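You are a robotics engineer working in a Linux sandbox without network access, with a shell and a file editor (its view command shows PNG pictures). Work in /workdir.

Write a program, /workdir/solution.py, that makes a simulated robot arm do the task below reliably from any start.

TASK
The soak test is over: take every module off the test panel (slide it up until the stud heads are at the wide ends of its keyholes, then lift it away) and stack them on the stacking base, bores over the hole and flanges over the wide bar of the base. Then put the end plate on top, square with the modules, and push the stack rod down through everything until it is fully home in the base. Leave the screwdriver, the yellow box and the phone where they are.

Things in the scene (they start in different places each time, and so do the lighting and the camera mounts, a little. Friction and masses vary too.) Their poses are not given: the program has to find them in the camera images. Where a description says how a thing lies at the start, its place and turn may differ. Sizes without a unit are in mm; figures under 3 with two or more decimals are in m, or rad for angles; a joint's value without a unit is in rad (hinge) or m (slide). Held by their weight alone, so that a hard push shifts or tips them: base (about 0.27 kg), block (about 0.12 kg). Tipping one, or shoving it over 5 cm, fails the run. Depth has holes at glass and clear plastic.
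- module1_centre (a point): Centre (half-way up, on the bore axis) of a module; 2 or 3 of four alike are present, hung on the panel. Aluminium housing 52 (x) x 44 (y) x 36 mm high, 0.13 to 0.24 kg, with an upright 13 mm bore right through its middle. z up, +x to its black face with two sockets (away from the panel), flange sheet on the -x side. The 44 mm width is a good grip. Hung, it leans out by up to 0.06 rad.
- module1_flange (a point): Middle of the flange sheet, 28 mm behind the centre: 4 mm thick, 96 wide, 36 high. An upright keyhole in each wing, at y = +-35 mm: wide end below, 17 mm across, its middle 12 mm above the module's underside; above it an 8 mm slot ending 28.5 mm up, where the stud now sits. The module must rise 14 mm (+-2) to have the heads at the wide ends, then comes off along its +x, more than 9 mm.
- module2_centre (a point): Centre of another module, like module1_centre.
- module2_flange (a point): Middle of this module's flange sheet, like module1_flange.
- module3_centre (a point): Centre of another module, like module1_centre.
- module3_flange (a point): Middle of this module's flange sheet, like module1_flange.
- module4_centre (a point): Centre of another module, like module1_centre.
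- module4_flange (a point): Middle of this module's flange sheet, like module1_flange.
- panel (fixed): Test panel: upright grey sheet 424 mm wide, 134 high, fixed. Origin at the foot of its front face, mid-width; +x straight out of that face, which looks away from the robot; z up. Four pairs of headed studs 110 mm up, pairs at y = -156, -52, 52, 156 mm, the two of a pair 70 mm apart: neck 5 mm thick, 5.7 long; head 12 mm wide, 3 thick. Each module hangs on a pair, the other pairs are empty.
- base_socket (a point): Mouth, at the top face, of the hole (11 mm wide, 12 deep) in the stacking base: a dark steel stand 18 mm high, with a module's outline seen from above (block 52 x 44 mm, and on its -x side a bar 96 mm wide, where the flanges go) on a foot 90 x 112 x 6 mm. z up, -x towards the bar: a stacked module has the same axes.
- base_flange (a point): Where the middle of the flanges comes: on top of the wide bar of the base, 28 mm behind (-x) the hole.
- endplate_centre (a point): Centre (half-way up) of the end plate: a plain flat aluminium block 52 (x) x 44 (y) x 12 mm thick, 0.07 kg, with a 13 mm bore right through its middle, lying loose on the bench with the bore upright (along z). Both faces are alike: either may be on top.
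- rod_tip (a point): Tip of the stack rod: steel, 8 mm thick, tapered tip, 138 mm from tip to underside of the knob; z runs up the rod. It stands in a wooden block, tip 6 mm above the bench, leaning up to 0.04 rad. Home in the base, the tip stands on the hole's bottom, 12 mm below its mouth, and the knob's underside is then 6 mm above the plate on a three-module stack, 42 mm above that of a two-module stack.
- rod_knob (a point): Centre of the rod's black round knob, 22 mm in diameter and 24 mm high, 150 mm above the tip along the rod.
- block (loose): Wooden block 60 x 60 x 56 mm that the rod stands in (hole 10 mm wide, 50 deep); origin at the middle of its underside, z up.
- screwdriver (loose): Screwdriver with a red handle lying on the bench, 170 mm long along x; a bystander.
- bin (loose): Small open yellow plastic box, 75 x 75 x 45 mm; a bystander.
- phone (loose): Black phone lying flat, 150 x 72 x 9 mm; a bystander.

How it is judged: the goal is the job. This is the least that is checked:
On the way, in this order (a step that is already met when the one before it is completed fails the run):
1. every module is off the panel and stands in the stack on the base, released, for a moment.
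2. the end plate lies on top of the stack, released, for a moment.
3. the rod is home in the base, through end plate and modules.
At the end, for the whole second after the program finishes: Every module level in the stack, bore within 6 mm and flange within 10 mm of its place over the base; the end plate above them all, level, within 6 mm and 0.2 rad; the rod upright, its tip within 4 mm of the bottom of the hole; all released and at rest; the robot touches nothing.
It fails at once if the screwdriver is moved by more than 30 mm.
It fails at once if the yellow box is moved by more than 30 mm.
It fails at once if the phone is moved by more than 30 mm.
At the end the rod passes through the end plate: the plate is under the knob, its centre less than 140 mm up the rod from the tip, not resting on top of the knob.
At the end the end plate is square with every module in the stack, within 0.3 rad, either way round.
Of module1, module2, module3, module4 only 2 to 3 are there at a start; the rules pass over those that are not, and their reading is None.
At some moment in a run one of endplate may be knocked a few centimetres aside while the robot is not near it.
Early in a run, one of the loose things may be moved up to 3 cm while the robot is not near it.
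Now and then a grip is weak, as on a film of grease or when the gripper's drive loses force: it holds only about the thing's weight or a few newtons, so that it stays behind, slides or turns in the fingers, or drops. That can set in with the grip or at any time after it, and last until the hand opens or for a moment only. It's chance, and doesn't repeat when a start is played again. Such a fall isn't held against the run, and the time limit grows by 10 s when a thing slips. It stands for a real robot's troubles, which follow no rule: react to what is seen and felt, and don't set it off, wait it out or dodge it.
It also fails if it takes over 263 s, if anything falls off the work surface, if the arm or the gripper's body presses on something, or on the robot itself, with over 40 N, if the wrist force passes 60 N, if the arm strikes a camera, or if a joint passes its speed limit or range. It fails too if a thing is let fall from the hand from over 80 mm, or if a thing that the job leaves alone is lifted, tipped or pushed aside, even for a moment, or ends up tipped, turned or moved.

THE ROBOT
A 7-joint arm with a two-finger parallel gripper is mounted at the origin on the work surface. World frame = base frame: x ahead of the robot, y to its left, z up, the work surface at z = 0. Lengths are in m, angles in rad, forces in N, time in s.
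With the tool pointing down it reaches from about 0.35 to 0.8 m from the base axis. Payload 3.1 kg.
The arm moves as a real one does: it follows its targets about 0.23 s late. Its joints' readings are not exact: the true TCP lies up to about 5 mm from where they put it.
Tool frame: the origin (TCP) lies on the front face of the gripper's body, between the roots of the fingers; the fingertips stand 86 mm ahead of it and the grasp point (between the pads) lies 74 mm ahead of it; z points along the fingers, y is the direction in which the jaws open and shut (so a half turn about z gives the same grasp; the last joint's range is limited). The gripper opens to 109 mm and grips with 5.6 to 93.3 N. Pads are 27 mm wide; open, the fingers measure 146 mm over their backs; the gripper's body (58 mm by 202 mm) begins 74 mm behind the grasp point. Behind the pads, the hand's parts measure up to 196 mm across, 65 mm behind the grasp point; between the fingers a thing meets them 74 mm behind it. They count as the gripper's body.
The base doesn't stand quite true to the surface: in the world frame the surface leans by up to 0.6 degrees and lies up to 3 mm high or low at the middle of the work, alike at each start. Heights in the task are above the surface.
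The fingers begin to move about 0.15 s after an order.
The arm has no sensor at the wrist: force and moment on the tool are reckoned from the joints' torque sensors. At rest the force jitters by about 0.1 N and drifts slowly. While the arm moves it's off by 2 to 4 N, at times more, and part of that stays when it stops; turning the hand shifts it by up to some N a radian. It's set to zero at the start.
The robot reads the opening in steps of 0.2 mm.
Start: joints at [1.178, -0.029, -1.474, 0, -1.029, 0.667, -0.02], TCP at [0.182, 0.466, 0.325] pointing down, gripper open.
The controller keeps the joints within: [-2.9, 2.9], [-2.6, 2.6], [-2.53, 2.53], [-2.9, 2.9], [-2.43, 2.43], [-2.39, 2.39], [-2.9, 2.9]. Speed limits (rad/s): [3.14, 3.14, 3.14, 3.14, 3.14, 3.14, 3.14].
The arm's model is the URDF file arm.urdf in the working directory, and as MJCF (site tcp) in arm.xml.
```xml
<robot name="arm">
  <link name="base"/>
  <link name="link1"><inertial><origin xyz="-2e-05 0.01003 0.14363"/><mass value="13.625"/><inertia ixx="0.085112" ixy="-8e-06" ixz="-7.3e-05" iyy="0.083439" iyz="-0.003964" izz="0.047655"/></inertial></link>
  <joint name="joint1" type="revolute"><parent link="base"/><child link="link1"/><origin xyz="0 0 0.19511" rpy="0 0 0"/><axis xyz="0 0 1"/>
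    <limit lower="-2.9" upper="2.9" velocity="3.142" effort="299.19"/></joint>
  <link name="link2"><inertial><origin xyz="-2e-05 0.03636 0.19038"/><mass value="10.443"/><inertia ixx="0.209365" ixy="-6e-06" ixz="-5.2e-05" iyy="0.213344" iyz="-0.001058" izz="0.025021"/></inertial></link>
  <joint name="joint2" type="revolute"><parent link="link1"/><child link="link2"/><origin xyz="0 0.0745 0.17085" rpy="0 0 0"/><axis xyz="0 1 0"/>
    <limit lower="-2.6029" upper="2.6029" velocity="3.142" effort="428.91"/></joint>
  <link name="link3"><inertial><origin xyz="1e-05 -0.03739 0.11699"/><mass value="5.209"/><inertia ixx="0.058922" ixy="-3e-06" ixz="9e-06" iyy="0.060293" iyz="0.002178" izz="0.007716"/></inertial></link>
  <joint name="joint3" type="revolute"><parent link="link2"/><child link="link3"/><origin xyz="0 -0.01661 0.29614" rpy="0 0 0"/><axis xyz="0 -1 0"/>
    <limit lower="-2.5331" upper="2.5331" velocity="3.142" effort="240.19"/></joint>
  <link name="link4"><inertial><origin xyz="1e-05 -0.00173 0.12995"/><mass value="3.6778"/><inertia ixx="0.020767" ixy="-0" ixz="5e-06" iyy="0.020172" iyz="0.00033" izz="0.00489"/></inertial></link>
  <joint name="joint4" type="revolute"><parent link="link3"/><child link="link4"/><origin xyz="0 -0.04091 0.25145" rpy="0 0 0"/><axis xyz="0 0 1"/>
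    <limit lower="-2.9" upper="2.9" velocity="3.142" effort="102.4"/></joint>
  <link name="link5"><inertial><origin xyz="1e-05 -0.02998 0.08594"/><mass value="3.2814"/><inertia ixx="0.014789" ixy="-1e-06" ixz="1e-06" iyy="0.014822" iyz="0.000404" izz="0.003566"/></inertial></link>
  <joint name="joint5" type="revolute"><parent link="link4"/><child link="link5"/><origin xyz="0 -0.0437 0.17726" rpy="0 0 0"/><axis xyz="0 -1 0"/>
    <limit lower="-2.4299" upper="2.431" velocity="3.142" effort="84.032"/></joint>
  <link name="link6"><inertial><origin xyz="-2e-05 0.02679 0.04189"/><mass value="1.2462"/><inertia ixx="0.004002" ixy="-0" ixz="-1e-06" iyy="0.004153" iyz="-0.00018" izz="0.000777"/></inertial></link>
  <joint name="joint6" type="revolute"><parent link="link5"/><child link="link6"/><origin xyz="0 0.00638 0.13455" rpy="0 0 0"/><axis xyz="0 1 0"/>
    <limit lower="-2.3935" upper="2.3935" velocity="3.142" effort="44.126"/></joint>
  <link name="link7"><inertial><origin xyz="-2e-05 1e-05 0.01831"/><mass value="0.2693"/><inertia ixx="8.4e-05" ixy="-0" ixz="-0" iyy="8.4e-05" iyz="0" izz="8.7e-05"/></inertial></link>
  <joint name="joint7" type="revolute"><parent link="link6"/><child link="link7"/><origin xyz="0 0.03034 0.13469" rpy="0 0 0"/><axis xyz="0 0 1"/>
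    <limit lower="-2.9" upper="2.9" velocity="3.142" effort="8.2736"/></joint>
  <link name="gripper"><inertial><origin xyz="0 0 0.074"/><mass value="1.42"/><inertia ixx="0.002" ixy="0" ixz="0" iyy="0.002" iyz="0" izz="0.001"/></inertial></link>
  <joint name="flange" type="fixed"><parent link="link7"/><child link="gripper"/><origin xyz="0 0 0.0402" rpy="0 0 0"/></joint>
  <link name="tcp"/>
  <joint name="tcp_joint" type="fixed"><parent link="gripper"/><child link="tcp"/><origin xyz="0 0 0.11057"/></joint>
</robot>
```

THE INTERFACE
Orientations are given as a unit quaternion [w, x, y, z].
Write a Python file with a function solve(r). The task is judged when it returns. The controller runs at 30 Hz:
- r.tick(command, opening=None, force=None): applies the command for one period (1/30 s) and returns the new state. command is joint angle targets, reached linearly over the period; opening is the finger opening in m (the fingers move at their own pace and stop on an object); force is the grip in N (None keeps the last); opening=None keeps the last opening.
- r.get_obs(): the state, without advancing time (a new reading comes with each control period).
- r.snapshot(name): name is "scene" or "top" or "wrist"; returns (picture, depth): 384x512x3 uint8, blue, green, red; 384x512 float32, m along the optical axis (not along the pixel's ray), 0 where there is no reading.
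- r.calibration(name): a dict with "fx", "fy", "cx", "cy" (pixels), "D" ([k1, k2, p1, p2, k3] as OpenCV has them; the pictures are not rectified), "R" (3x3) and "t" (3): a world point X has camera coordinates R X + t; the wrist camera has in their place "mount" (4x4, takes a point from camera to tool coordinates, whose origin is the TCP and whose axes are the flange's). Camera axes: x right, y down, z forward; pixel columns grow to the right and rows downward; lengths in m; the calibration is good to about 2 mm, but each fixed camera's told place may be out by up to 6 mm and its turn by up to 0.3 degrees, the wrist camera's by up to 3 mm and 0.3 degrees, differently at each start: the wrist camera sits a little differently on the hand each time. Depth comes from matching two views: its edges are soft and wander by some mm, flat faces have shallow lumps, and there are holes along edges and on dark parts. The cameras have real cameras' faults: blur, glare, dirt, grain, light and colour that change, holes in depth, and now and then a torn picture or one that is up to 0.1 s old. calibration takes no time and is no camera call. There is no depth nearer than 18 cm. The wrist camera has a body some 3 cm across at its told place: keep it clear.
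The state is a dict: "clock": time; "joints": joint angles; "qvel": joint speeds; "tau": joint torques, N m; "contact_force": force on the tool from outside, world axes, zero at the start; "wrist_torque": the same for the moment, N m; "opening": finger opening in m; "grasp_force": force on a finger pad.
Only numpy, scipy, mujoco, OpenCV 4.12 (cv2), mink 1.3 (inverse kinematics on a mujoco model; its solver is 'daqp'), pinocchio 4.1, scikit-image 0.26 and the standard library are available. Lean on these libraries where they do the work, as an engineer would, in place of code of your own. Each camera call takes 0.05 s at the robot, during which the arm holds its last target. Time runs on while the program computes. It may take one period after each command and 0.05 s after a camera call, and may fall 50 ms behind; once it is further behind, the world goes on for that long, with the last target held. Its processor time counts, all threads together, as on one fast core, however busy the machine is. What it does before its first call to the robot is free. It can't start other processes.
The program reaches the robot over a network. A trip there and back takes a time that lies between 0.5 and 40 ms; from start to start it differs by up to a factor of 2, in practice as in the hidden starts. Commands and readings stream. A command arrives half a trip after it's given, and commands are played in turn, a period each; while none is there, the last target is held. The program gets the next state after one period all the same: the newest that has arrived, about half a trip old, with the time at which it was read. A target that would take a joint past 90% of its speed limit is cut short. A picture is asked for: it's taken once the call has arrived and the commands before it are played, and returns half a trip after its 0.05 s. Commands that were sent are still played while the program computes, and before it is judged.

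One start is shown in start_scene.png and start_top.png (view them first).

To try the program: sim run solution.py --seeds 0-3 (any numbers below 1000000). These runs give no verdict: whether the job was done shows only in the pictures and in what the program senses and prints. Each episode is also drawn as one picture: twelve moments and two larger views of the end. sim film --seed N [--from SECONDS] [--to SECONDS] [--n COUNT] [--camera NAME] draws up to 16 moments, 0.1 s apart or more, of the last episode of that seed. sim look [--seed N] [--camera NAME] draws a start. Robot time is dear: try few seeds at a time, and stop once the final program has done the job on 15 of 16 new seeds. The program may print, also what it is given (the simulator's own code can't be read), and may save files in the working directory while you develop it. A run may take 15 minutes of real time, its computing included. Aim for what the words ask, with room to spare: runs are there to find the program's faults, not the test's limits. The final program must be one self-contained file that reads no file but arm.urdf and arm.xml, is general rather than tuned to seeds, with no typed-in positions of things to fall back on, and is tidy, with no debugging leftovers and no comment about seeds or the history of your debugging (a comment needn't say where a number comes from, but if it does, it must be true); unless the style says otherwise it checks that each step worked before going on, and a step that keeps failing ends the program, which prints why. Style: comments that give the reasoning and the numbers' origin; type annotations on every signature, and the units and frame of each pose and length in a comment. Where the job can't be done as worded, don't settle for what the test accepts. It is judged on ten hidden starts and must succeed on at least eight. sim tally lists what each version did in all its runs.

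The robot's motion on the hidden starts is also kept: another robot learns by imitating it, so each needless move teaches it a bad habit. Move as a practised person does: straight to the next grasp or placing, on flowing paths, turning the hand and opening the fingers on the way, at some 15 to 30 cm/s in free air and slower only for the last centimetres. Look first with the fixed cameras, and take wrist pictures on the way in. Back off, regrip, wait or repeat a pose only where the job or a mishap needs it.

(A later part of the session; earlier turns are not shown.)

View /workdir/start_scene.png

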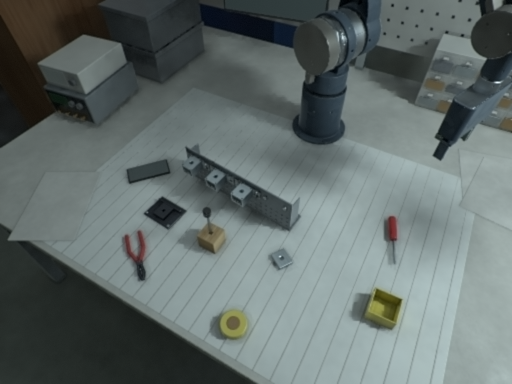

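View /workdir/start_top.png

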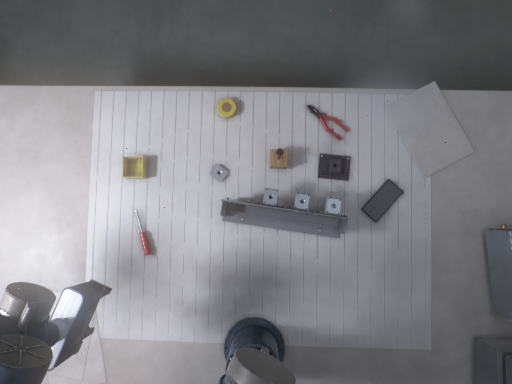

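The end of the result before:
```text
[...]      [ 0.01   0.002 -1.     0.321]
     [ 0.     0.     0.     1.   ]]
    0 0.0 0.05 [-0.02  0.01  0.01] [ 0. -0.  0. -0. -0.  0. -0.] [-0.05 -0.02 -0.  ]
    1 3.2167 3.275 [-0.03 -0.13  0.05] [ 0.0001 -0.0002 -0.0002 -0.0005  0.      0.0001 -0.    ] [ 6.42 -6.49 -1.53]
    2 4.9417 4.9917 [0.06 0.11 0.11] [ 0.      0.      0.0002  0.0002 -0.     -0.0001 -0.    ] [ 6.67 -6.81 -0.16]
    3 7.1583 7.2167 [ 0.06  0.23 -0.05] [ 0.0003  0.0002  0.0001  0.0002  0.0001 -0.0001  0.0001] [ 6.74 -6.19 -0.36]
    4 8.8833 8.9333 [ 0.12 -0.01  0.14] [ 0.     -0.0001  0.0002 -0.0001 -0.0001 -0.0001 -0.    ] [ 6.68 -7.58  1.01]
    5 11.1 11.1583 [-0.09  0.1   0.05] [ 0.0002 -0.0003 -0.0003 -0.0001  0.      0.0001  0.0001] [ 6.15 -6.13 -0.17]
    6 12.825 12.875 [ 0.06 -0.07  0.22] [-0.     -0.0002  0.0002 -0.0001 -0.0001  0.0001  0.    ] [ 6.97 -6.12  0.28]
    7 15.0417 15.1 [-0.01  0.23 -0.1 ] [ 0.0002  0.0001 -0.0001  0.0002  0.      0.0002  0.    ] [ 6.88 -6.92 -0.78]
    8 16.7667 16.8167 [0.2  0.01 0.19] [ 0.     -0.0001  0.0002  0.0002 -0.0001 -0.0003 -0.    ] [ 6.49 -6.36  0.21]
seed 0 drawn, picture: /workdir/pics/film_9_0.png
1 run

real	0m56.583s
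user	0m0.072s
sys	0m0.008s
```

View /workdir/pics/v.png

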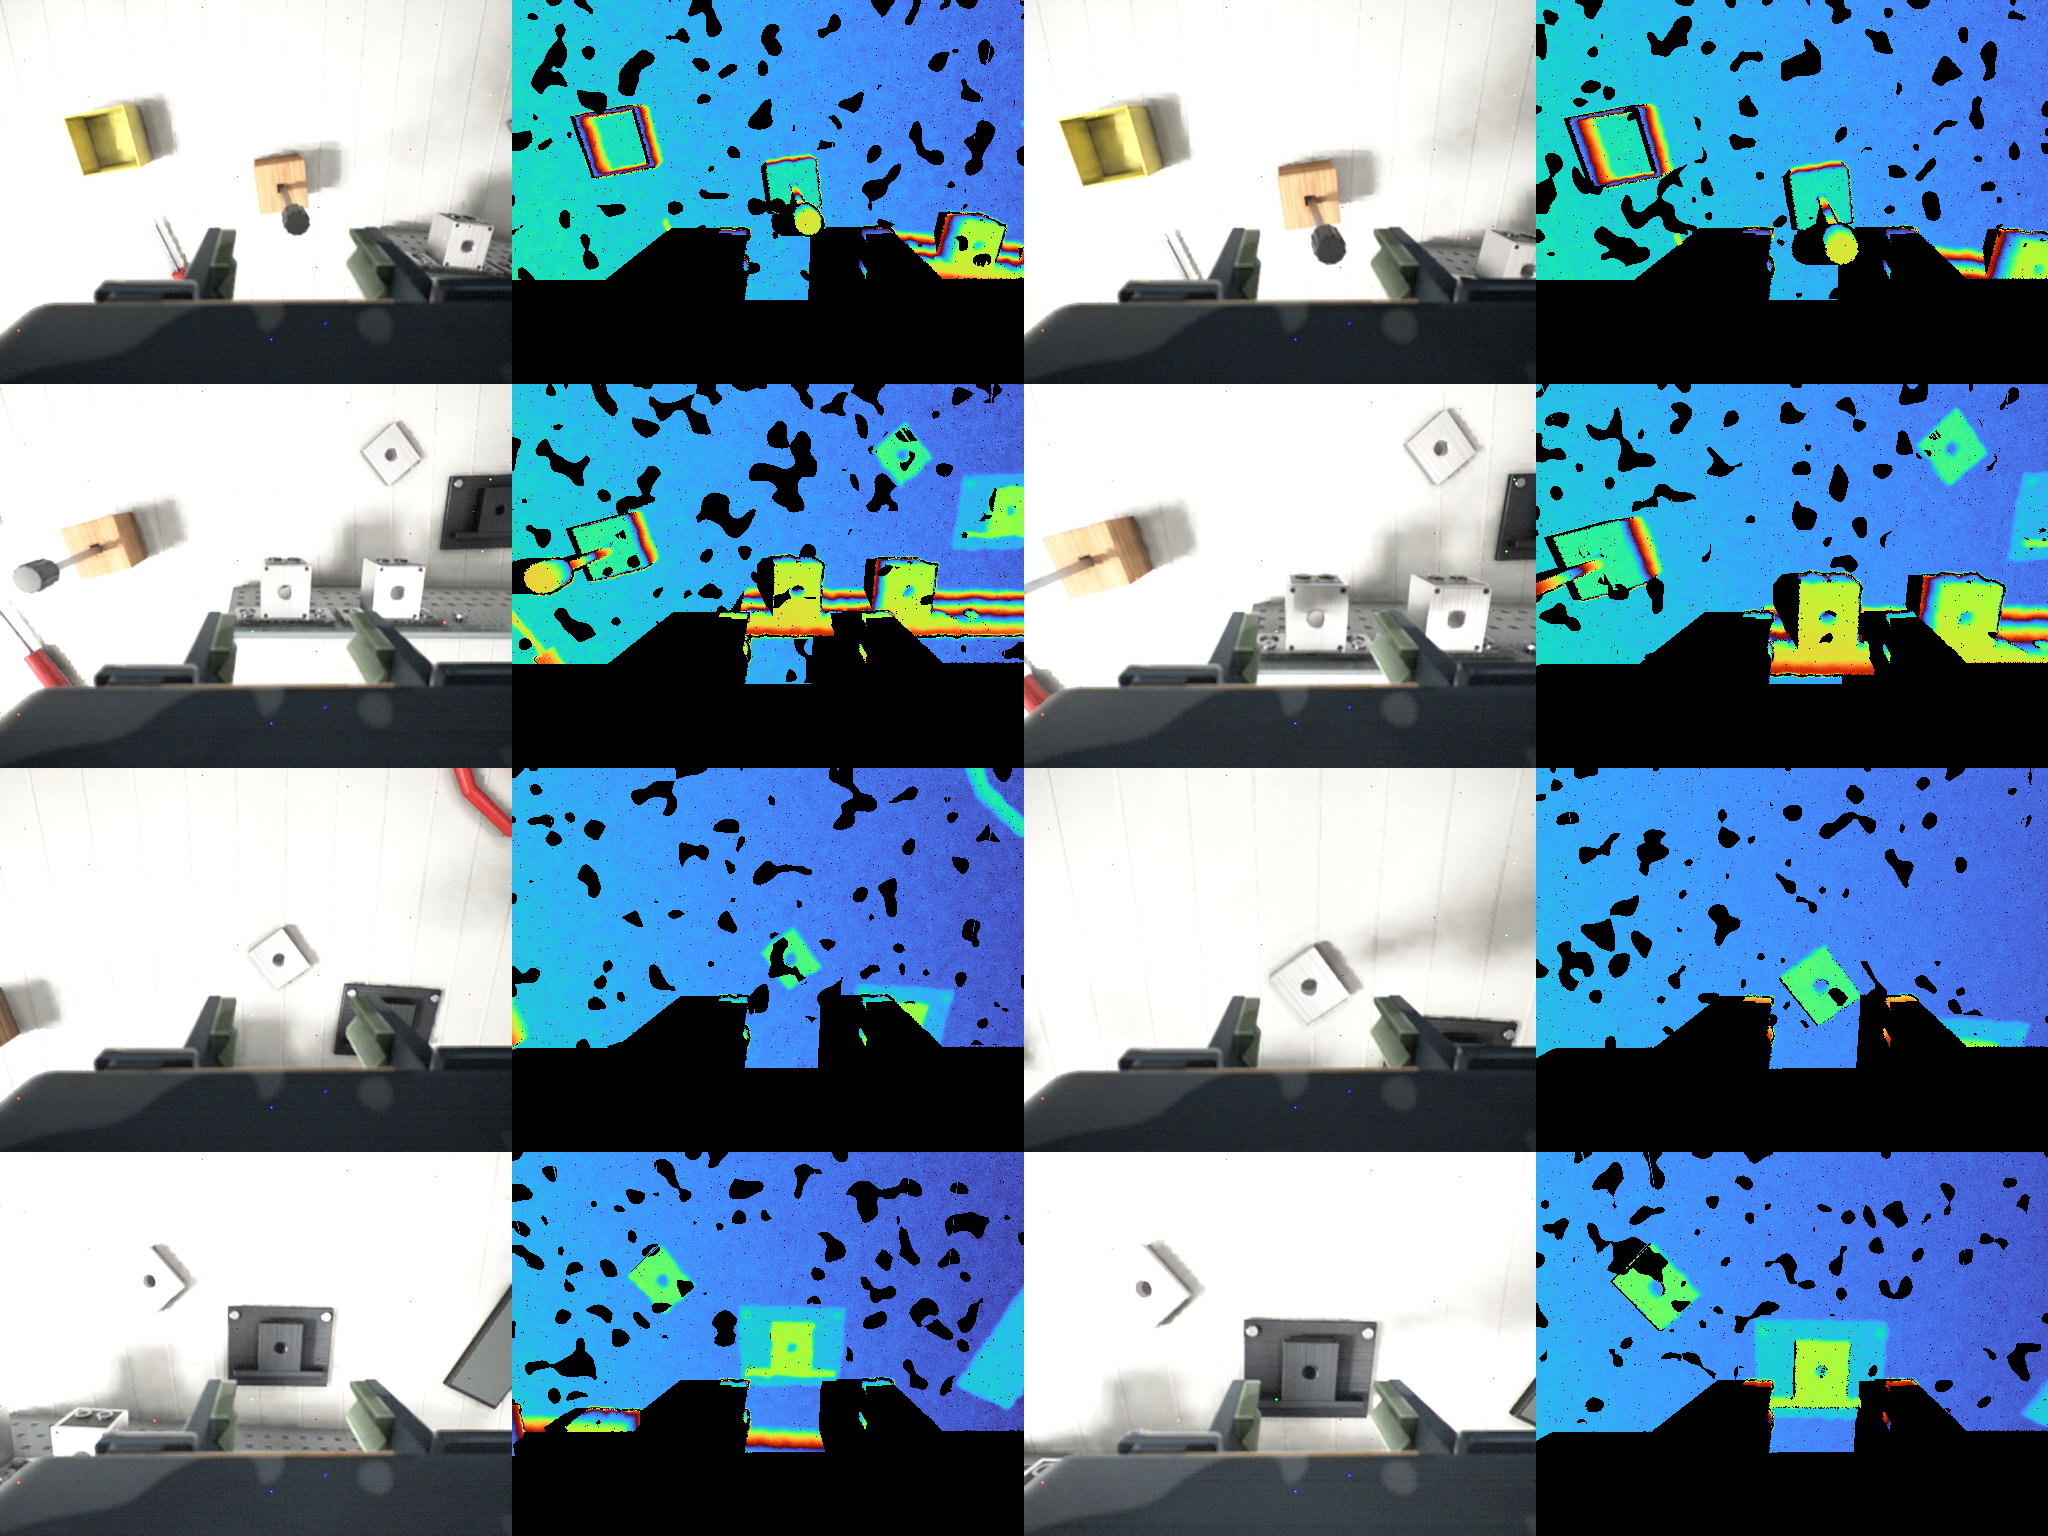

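```bash
cd /workdir; cat > dev/v3.py <<'E'
import pickle, numpy as np, cv2, sys
d=pickle.load(open('data/tour0.pkl','rb')); c=d['cal']
out=[]
for k,(x,y) in [(2,(220,140)),(4,(210,160)),(6,(200,140)),(8,(210,140))]:
    im=d['pics'][k][0][0]
    out.append(cv2.resize(im[y:y+150,x:x+190],None,fx=5,fy=5,interpolation=cv2.INTER_CUBIC))
cv2.imwrite('pics/v.png',np.vstack([np.hstack(out[i:i+2]) for i in range(0,4,2)]))
L=d['log']; qc=np.array([l[0] for l in L]); qm=np.array([l[1]['joints'] for l in L]); t=np.array([l[1]['clock'] for l in L])
F=np.array([l[1]['contact_force'] for l in L])
np.set_printoptions(linewidth=200,suppress=True,precision=4)
for i in list(range(0,95,3)): print(i,t[i],qc[i,0].round(4),qm[i,0].round(4),qc[i,2].round(4),qm[i,2].round(4),F[i].round(1),L[i][1]['opening'])
for i in range(95,145): print(i,t[i],qc[i,2].round(4),qm[i,2].round(4),F[i].round(1))
E
python3 dev/v3.py
```

View /workdir/pics/v.png

View /workdir/pics/film_9_0.png

```text
0 0.0833 1.1791 1.178 -1.4901 -1.4746 [-0.1 -0.3  0.1] 0.109375
3 0.1833 1.1779 1.178 -1.4902 -1.4768 [0.1 0.3 0.4] 0.109375
6 0.2833 1.173 1.178 -1.4907 -1.4828 [-0.2 -0.6  0.2] 0.09975
9 0.3833 1.1624 1.1772 -1.4915 -1.4867 [-0.9 -0.3  0.2] 0.081025
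12 0.4833 1.1447 1.1715 -1.4925 -1.4889 [-1.1 -0.3 -0.5] 0.0714
15 0.5833 1.1192 1.1601 -1.493 -1.4906 [-1.6  0.4 -0.9] 0.070175
18 0.6833 1.0856 1.1422 -1.4921 -1.4917 [-1.4  0.3 -0.5] 0.06999999999999999
21 0.7833 1.0444 1.117 -1.4885 -1.492 [-1.3  1.4 -0.4] 0.06999999999999999
24 0.8833 0.9964 1.0845 -1.4806 -1.4919 [-0.5  0.3  0.1] 0.06999999999999999
27 0.9833 0.9429 1.0451 -1.4671 -1.4882 [ 0.8  0.6 -0.3] 0.06999999999999999
30 1.0833 0.8858 0.9992 -1.4467 -1.48 [ 0.8  0.1 -0.2] 0.06999999999999999
33 1.1833 0.827 0.9479 -1.4186 -1.4665 [ 1.6  0.  -0.3] 0.06999999999999999
36 1.2833 0.7685 0.893 -1.3825 -1.4465 [ 2.  -1.   0.7] 0.06999999999999999
39 1.3833 0.7122 0.836 -1.3385 -1.4193 [ 2.6 -0.5 -0.7] 0.06999999999999999
42 1.4833 0.6597 0.7791 -1.2878 -1.3846 [ 3.2 -1.5 -0.5] 0.06999999999999999
45 1.5833 0.6121 0.7238 -1.2318 -1.3425 [ 4.2 -1.8 -0.2] 0.06999999999999999
48 1.6833 0.5702 0.6716 -1.1727 -1.2941 [ 4.6 -2.  -0.8] 0.06999999999999999
51 1.7833 0.5343 0.6238 -1.1131 -1.2406 [ 5.  -3.  -0.8] 0.06999999999999999
54 1.8833 0.5046 0.5813 -1.0559 -1.1841 [ 6.1 -3.9 -1.1] 0.06999999999999999
57 1.9833 0.481 0.5444 -1.0043 -1.127 [ 7. -4. -1.] 0.06999999999999999
60 2.0833 0.4632 0.5134 -0.9609 -1.072 [ 5.9 -5.1 -1.2] 0.06999999999999999
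63 2.1833 0.4507 0.4884 -0.9278 -1.0219 [ 6.3 -4.9 -1.3] 0.06999999999999999
66 2.2833 0.4429 0.4691 -0.9058 -0.9791 [ 5.4 -5.2 -0.8] 0.06999999999999999
69 2.3833 0.4389 0.4551 -0.8942 -0.9454 [ 5.7 -6.  -1.6] 0.06999999999999999
72 2.4833 0.4376 0.4462 -0.8903 -0.9217 [ 5.9 -6.6 -1.7] 0.06999999999999999
75 2.5833 0.4375 0.442 -0.89 -0.9064 [ 6.5 -6.4 -1.3] 0.06999999999999999
78 2.6833 0.4375 0.4401 -0.89 -0.8981 [ 6.3 -6.7 -1.3] 0.06999999999999999
81 2.7833 0.4375 0.4393 -0.89 -0.8942 [ 6.4 -6.6 -1.7] 0.06999999999999999
84 2.8833 0.4375 0.4388 -0.89 -0.8923 [ 6.1 -6.8 -1.5] 0.06999999999999999
87 2.9833 0.4375 0.4383 -0.89 -0.8913 [ 6.3 -6.5 -1.3] 0.06999999999999999
90 3.0833 0.4375 0.438 -0.89 -0.8907 [ 6.5 -6.7 -1.5] 0.06999999999999999
93 3.1833 0.4375 0.4378 -0.89 -0.8904 [ 6.4 -6.7 -1.5] 0.06999999999999999
95 3.3083 -0.8901 -0.8902 [ 6.5 -6.6 -1.6]
96 3.3417 -0.8905 -0.8902 [ 6.5 -6.8 -1.3]
97 3.375 -0.8915 -0.8901 [ 6.4 -6.8 -1.3]
98 3.4083 -0.8934 -0.8902 [ 6.3 -6.8 -1.4]
99 3.4417 -0.8963 -0.8902 [ 6.5 -6.6 -1.4]
100 3.475 -0.9002 -0.8902 [ 6.5 -6.7 -1.2]
101 3.5083 -0.9052 -0.8903 [ 6.5 -6.6 -1.2]
102 3.5417 -0.9112 -0.891 [ 6.2 -6.9 -0.7]
103 3.575 -0.9182 -0.8925 [ 6.1 -6.8 -0.5]
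104 3.6083 -0.9261 -0.8951 [ 6.7 -6.7 -0.6]
105 3.6417 -0.9347 -0.8988 [ 7.  -7.1 -0.8]
106 3.675 -0.9438 -0.9035 [ 6.7 -6.7 -0.6]
107 3.7083 -0.9533 -0.9089 [ 6.8 -7.1 -0.7]
108 3.7417 -0.963 -0.9149 [ 6.6 -7.  -0.6]
109 3.775 -0.9727 -0.9214 [ 6.8 -7.1 -0.4]
110 3.8083 -0.9822 -0.9285 [ 6.8 -7.3 -0.5]
111 3.8417 -0.9915 -0.9362 [ 6.7 -7.4 -0.1]
112 3.875 -1.0002 -0.9443 [ 6.8 -7.3 -0.1]
113 3.9083 -1.0084 -0.9527 [ 7.  -7.  -0.1]
114 3.9417 -1.0159 -0.9613 [ 6.3 -6.8 -0.2]
115 3.975 -1.0225 -0.9699 [ 6.6 -7.1  0.1]
116 4.0083 -1.0284 -0.9785 [ 6.4 -6.4  0.1]
117 4.0417 -1.0333 -0.9868 [ 6.4 -6.2  0.1]
118 4.075 -1.0373 -0.9947 [ 6.2 -6.1  0.1]
119 4.1083 -1.0404 -1.0021 [ 6.5 -6.2  0. ]
120 4.1417 -1.0426 -1.0089 [ 6.4 -6.5 -0.1]
121 4.175 -1.044 -1.015 [ 6.5 -6.1 -0.1]
122 4.2083 -1.0448 -1.0205 [ 6.7 -6.1 -0.2]
123 4.2417 -1.0452 -1.0252 [ 6.8 -6.4  0.2]
124 4.275 -1.0452 -1.0292 [ 7.1 -6.3 -0.1]
125 4.3083 -1.0452 -1.0324 [ 7.2 -6.5 -0.8]
126 4.3417 -1.0452 -1.035 [ 6.7 -6.5 -0.6]
127 4.375 -1.0452 -1.0371 [ 6.8 -6.5 -0.5]
128 4.4083 -1.0452 -1.0387 [ 6.7 -6.4 -0.6]
129 4.4417 -1.0452 -1.0399 [ 6.8 -6.6 -0.5]
130 4.475 -1.0452 -1.0409 [ 6.8 -6.3 -0.5]
131 4.5083 -1.0452 -1.0416 [ 6.7 -6.8 -0.3]
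132 4.5417 -1.0452 -1.0423 [ 6.6 -6.6 -0.1]
133 4.575 -1.0452 -1.0428 [ 6.7 -6.6 -0.3]
134 4.6083 -1.0452 -1.0432 [ 6.5 -6.5 -0.2]
135 4.6417 -1.0452 -1.0436 [ 6.7 -6.8 -0.1]
136 4.675 -1.0452 -1.0439 [ 6.5 -6.5 -0.4]
137 4.7083 -1.0452 -1.0441 [ 6.6 -6.6 -0.1]
138 4.7417 -1.0452 -1.0443 [ 6.4 -6.6 -0.1]
139 4.775 -1.0452 -1.0445 [ 6.5 -6.7 -0.2]
140 4.8083 -1.0452 -1.0446 [ 6.5 -6.7 -0.2]
141 4.8417 -1.0452 -1.0447 [ 6.6 -6.4 -0. ]
142 4.875 -1.0452 -1.0448 [ 6.6 -6.7 -0.2]
143 4.9083 -1.0452 -1.0448 [ 6.8 -6.7 -0.4]
144 4.9417 -1.0452 -1.0449 [ 6.6 -6.6 -0.1]
```

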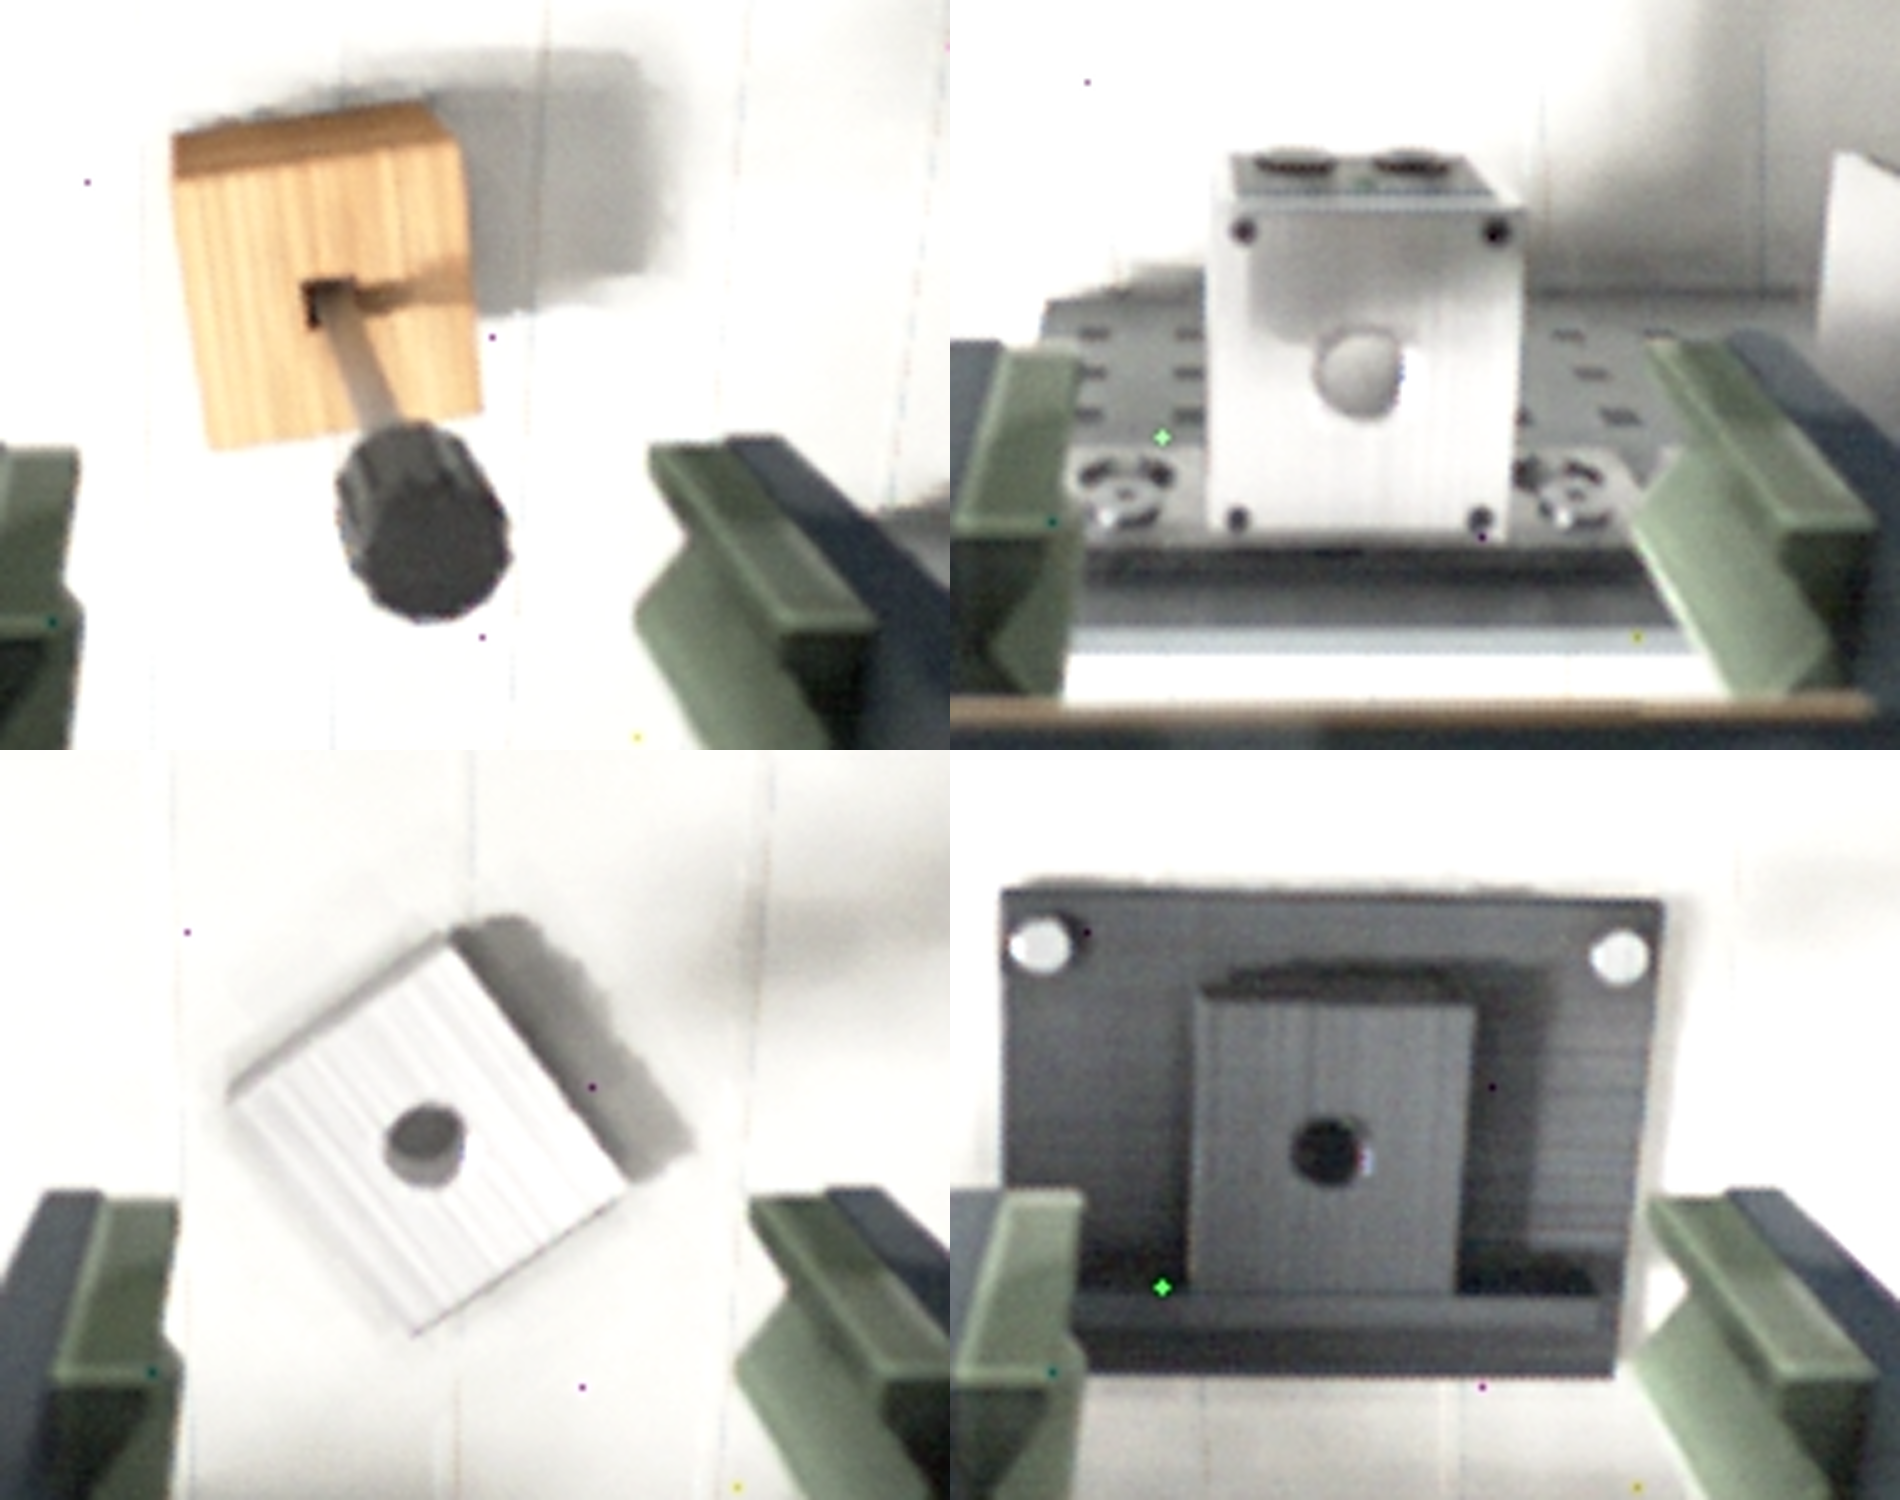

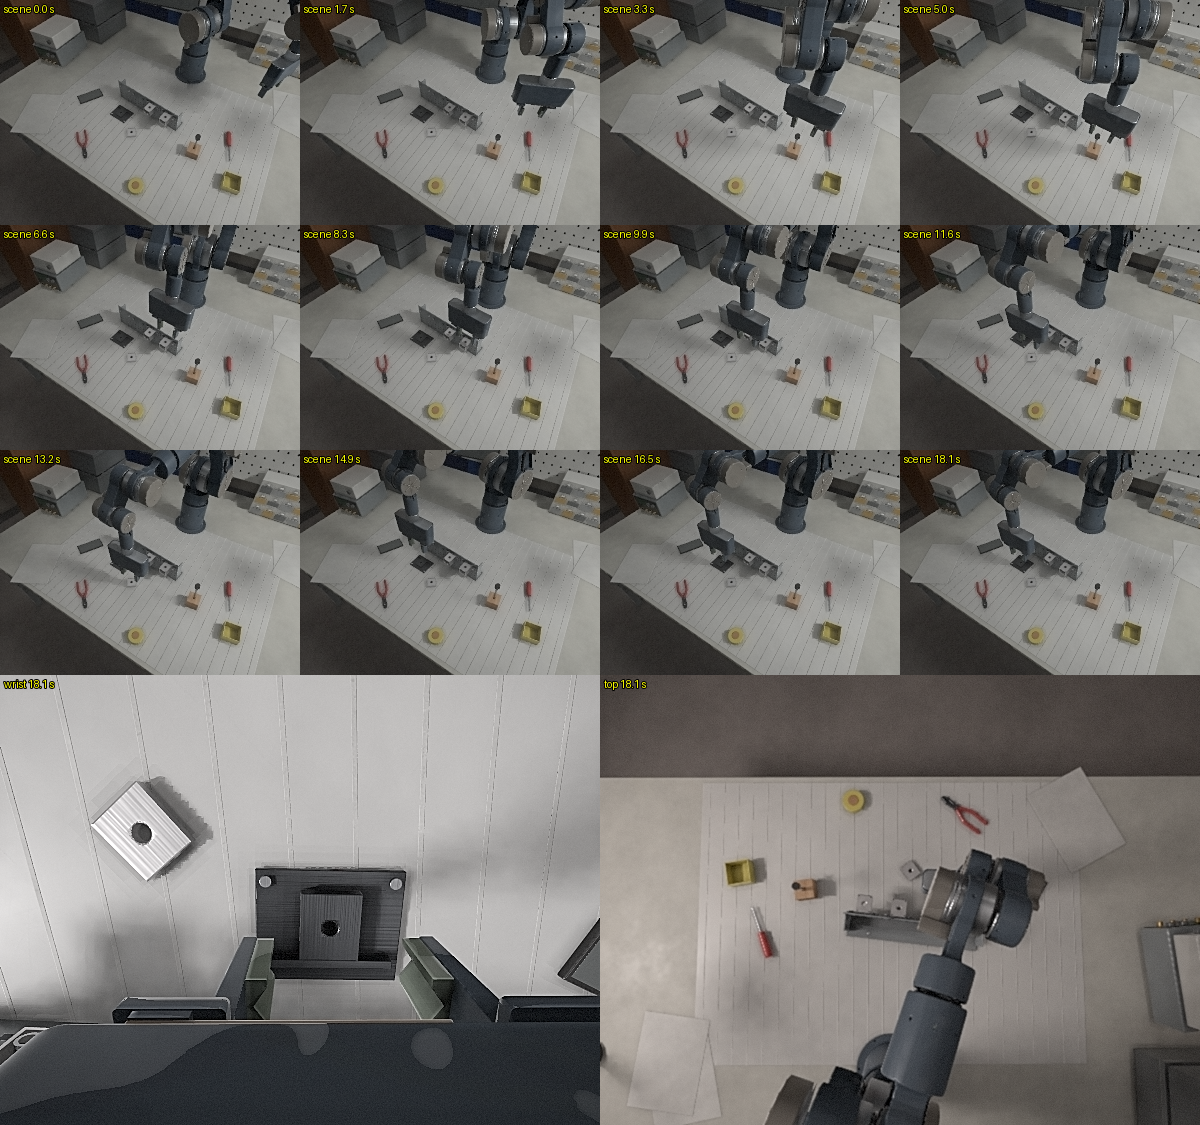

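```bash
cd /workdir; cat > dev/v4.py <<'E'
import pickle, numpy as np, cv2, sys
np.set_printoptions(linewidth=200,suppress=True,precision=4)
def rays(c):
    K=np.array([[c['fx'],0,c['cx']],[0,c['fy'],c['cy']],[0,0,1]])
    u,v=np.meshgrid(np.arange(512),np.arange(384))
    return np.dstack([cv2.undistortPoints(np.stack([u,v],-1).reshape(-1,1,2).astype(np.float64),K,c['D']).reshape(384,512,2),np.ones((384,512))])
def plane(P):
    P=P[(abs(P[:,2])<.02)&(P[:,0]>.1)&(P[:,0]<.85)&(abs(P[:,1])<.6)]; A=np.c_[P[:,0]-.55,P[:,1],np.ones(len(P))]; w=np.ones(len(P),bool)
    for th in (.01,.006,.004,.003,.003):
        k=np.linalg.lstsq(A[w],P[w,2],rcond=None)[0]; e=P[:,2]-A@k; w=abs(e)<max(th,2.5*1.48*np.median(abs(e)))
    return k*1e3,round(e[w].std()*1e3,2)
d=pickle.load(open('data/tour0.pkl','rb')); c=d['cal']; n=rays(c)
for (im,dep),a,b,T in d['pics']:
    W=T@c['mount']; P=(n*dep[...,None])@W[:3,:3].T+W[:3,3]
    print(T[:3,3],plane(P[dep>0]))
out=[]
for k in range(8):
    d=pickle.load(open(f'data/fix_{k}.pkl','rb')); s=[]
    for nm in ('top','scene'):
        c=d[nm+'_cal']; dep=d[nm][0][1]; P=(rays(c)*dep[...,None]-c['t'])@c['R']; s.append(plane(P[dep>0]))
    c=d['wrist_cal']; W=pickle.load(open('data/tour0.pkl','rb'))['pics'][0][3]@c['mount']; dep=d['wrist'][0][1]
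    P=(rays(c)*dep[...,None])@W[:3,:3].T+W[:3,3]; s.append(plane(P[dep>0]))
    print(k,s)
    im=d['wrist'][0][0].copy()
    big=cv2.resize(im,None,fx=5,fy=5,interpolation=cv2.INTER_CUBIC)
    M=np.linalg.inv(c['mount']);K=np.array([[c['fx'],0,c['cx']],[0,c['fy'],c['cy']],[0,0,1]])
    pts=np.array([[x,y,z] for x in(-.0135,.0135) for y in (-.0547,.0547) for z in (.086,.062)])
    uv=cv2.projectPoints(pts,cv2.Rodrigues(M[:3,:3])[0],M[:3,3],K,c['D'])[0][:,0]
    for p in uv: cv2.circle(big,tuple(((p+.5)*5-.5).round().astype(int)),3,(0,0,255),-1)
    out.append(np.hstack([big[215*5:310*5,150*5:220*5],big[215*5:310*5,365*5:450*5]]))
cv2.imwrite('pics/v.png',np.vstack([np.hstack(out[i:i+2]) for i in range(0,8,2)]))
E
python3 dev/v4.py
```

View /workdir/pics/v.png

```text
[0.181  0.4646 0.3205] (array([-8.8784,  7.9086, -3.233 ]), np.float64(0.91))
[0.575  0.2799 0.3241] (array([-5.1849, 13.6604, -2.5636]), np.float64(0.94))
[0.5751 0.2801 0.2741] (array([-5.2528, 13.8018, -2.4655]), np.float64(0.88))
[0.5201 0.0802 0.294 ] (array([-4.1607, 14.4009, -0.9517]), np.float64(0.88))
[0.5201 0.08   0.2341] (array([-4.0689, 14.5047, -0.8463]), np.float64(0.81))
[ 0.6329 -0.0629  0.2341] (array([-3.8236, 15.1821, -0.0509]), np.float64(0.8))
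[ 0.6331 -0.0631  0.1542] (array([-3.9986, 15.1594,  0.1626]), np.float64(0.72))
[ 0.56   -0.1898  0.2339] (array([-2.8717, 15.5914,  1.0703]), np.float64(0.81))
[ 0.5602 -0.19    0.1642] (array([-2.9534, 15.5576,  1.1797]), np.float64(0.74))
0 [(array([-0.5024,  8.9775,  6.5557]), np.float64(3.62)), (array([-4.7671, 10.5092,  8.0382]), np.float64(2.79)), (array([-9.0631,  7.9673, -3.3145]), np.float64(0.91))]
1 [(array([-0.372 ,  4.1101,  6.0092]), np.float64(3.72)), (array([0.9344, 5.7165, 5.6335]), np.float64(2.72)), (array([-7.6532,  6.8629, -0.7946]), np.float64(0.9))]
2 [(array([-2.6768, 12.0716, -0.4154]), np.float64(3.77)), (array([-0.2106,  8.5076, -7.8666]), np.float64(2.75)), (array([-6.2269,  6.1909,  0.2438]), np.float64(0.91))]
3 [(array([1.4825, 7.7261, 4.9719]), np.float64(3.7)), (array([-2.1504, 11.5517, -4.3494]), np.float64(2.77)), (array([-2.4896,  6.4527, -0.8878]), np.float64(0.91))]
4 [(array([-0.5717, 10.1323, -0.4598]), np.float64(3.75)), (array([-4.7487,  6.1422,  9.84  ]), np.float64(2.75)), (array([-6.4321,  6.2306, -4.2342]), np.float64(0.91))]
5 [(array([4.7706, 7.4479, 3.1656]), np.float64(3.58)), (array([-3.0817,  7.4231,  5.8305]), np.float64(2.69)), (array([-5.11  ,  4.2927,  2.1954]), np.float64(0.91))]
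6 [(array([-1.3184,  7.805 ,  0.9769]), np.float64(3.72)), (array([-2.4897,  3.9426, 10.2432]), np.float64(2.74)), (array([-4.4161,  7.5111, -3.5346]), np.float64(0.9))]
7 [(array([ 0.2941,  5.3504, -3.1474]), np.float64(3.77)), (array([0.6158, 9.3818, 2.797 ]), np.float64(2.76)), (array([-7.1856,  6.4308,  0.8176]), np.float64(0.9))]
```

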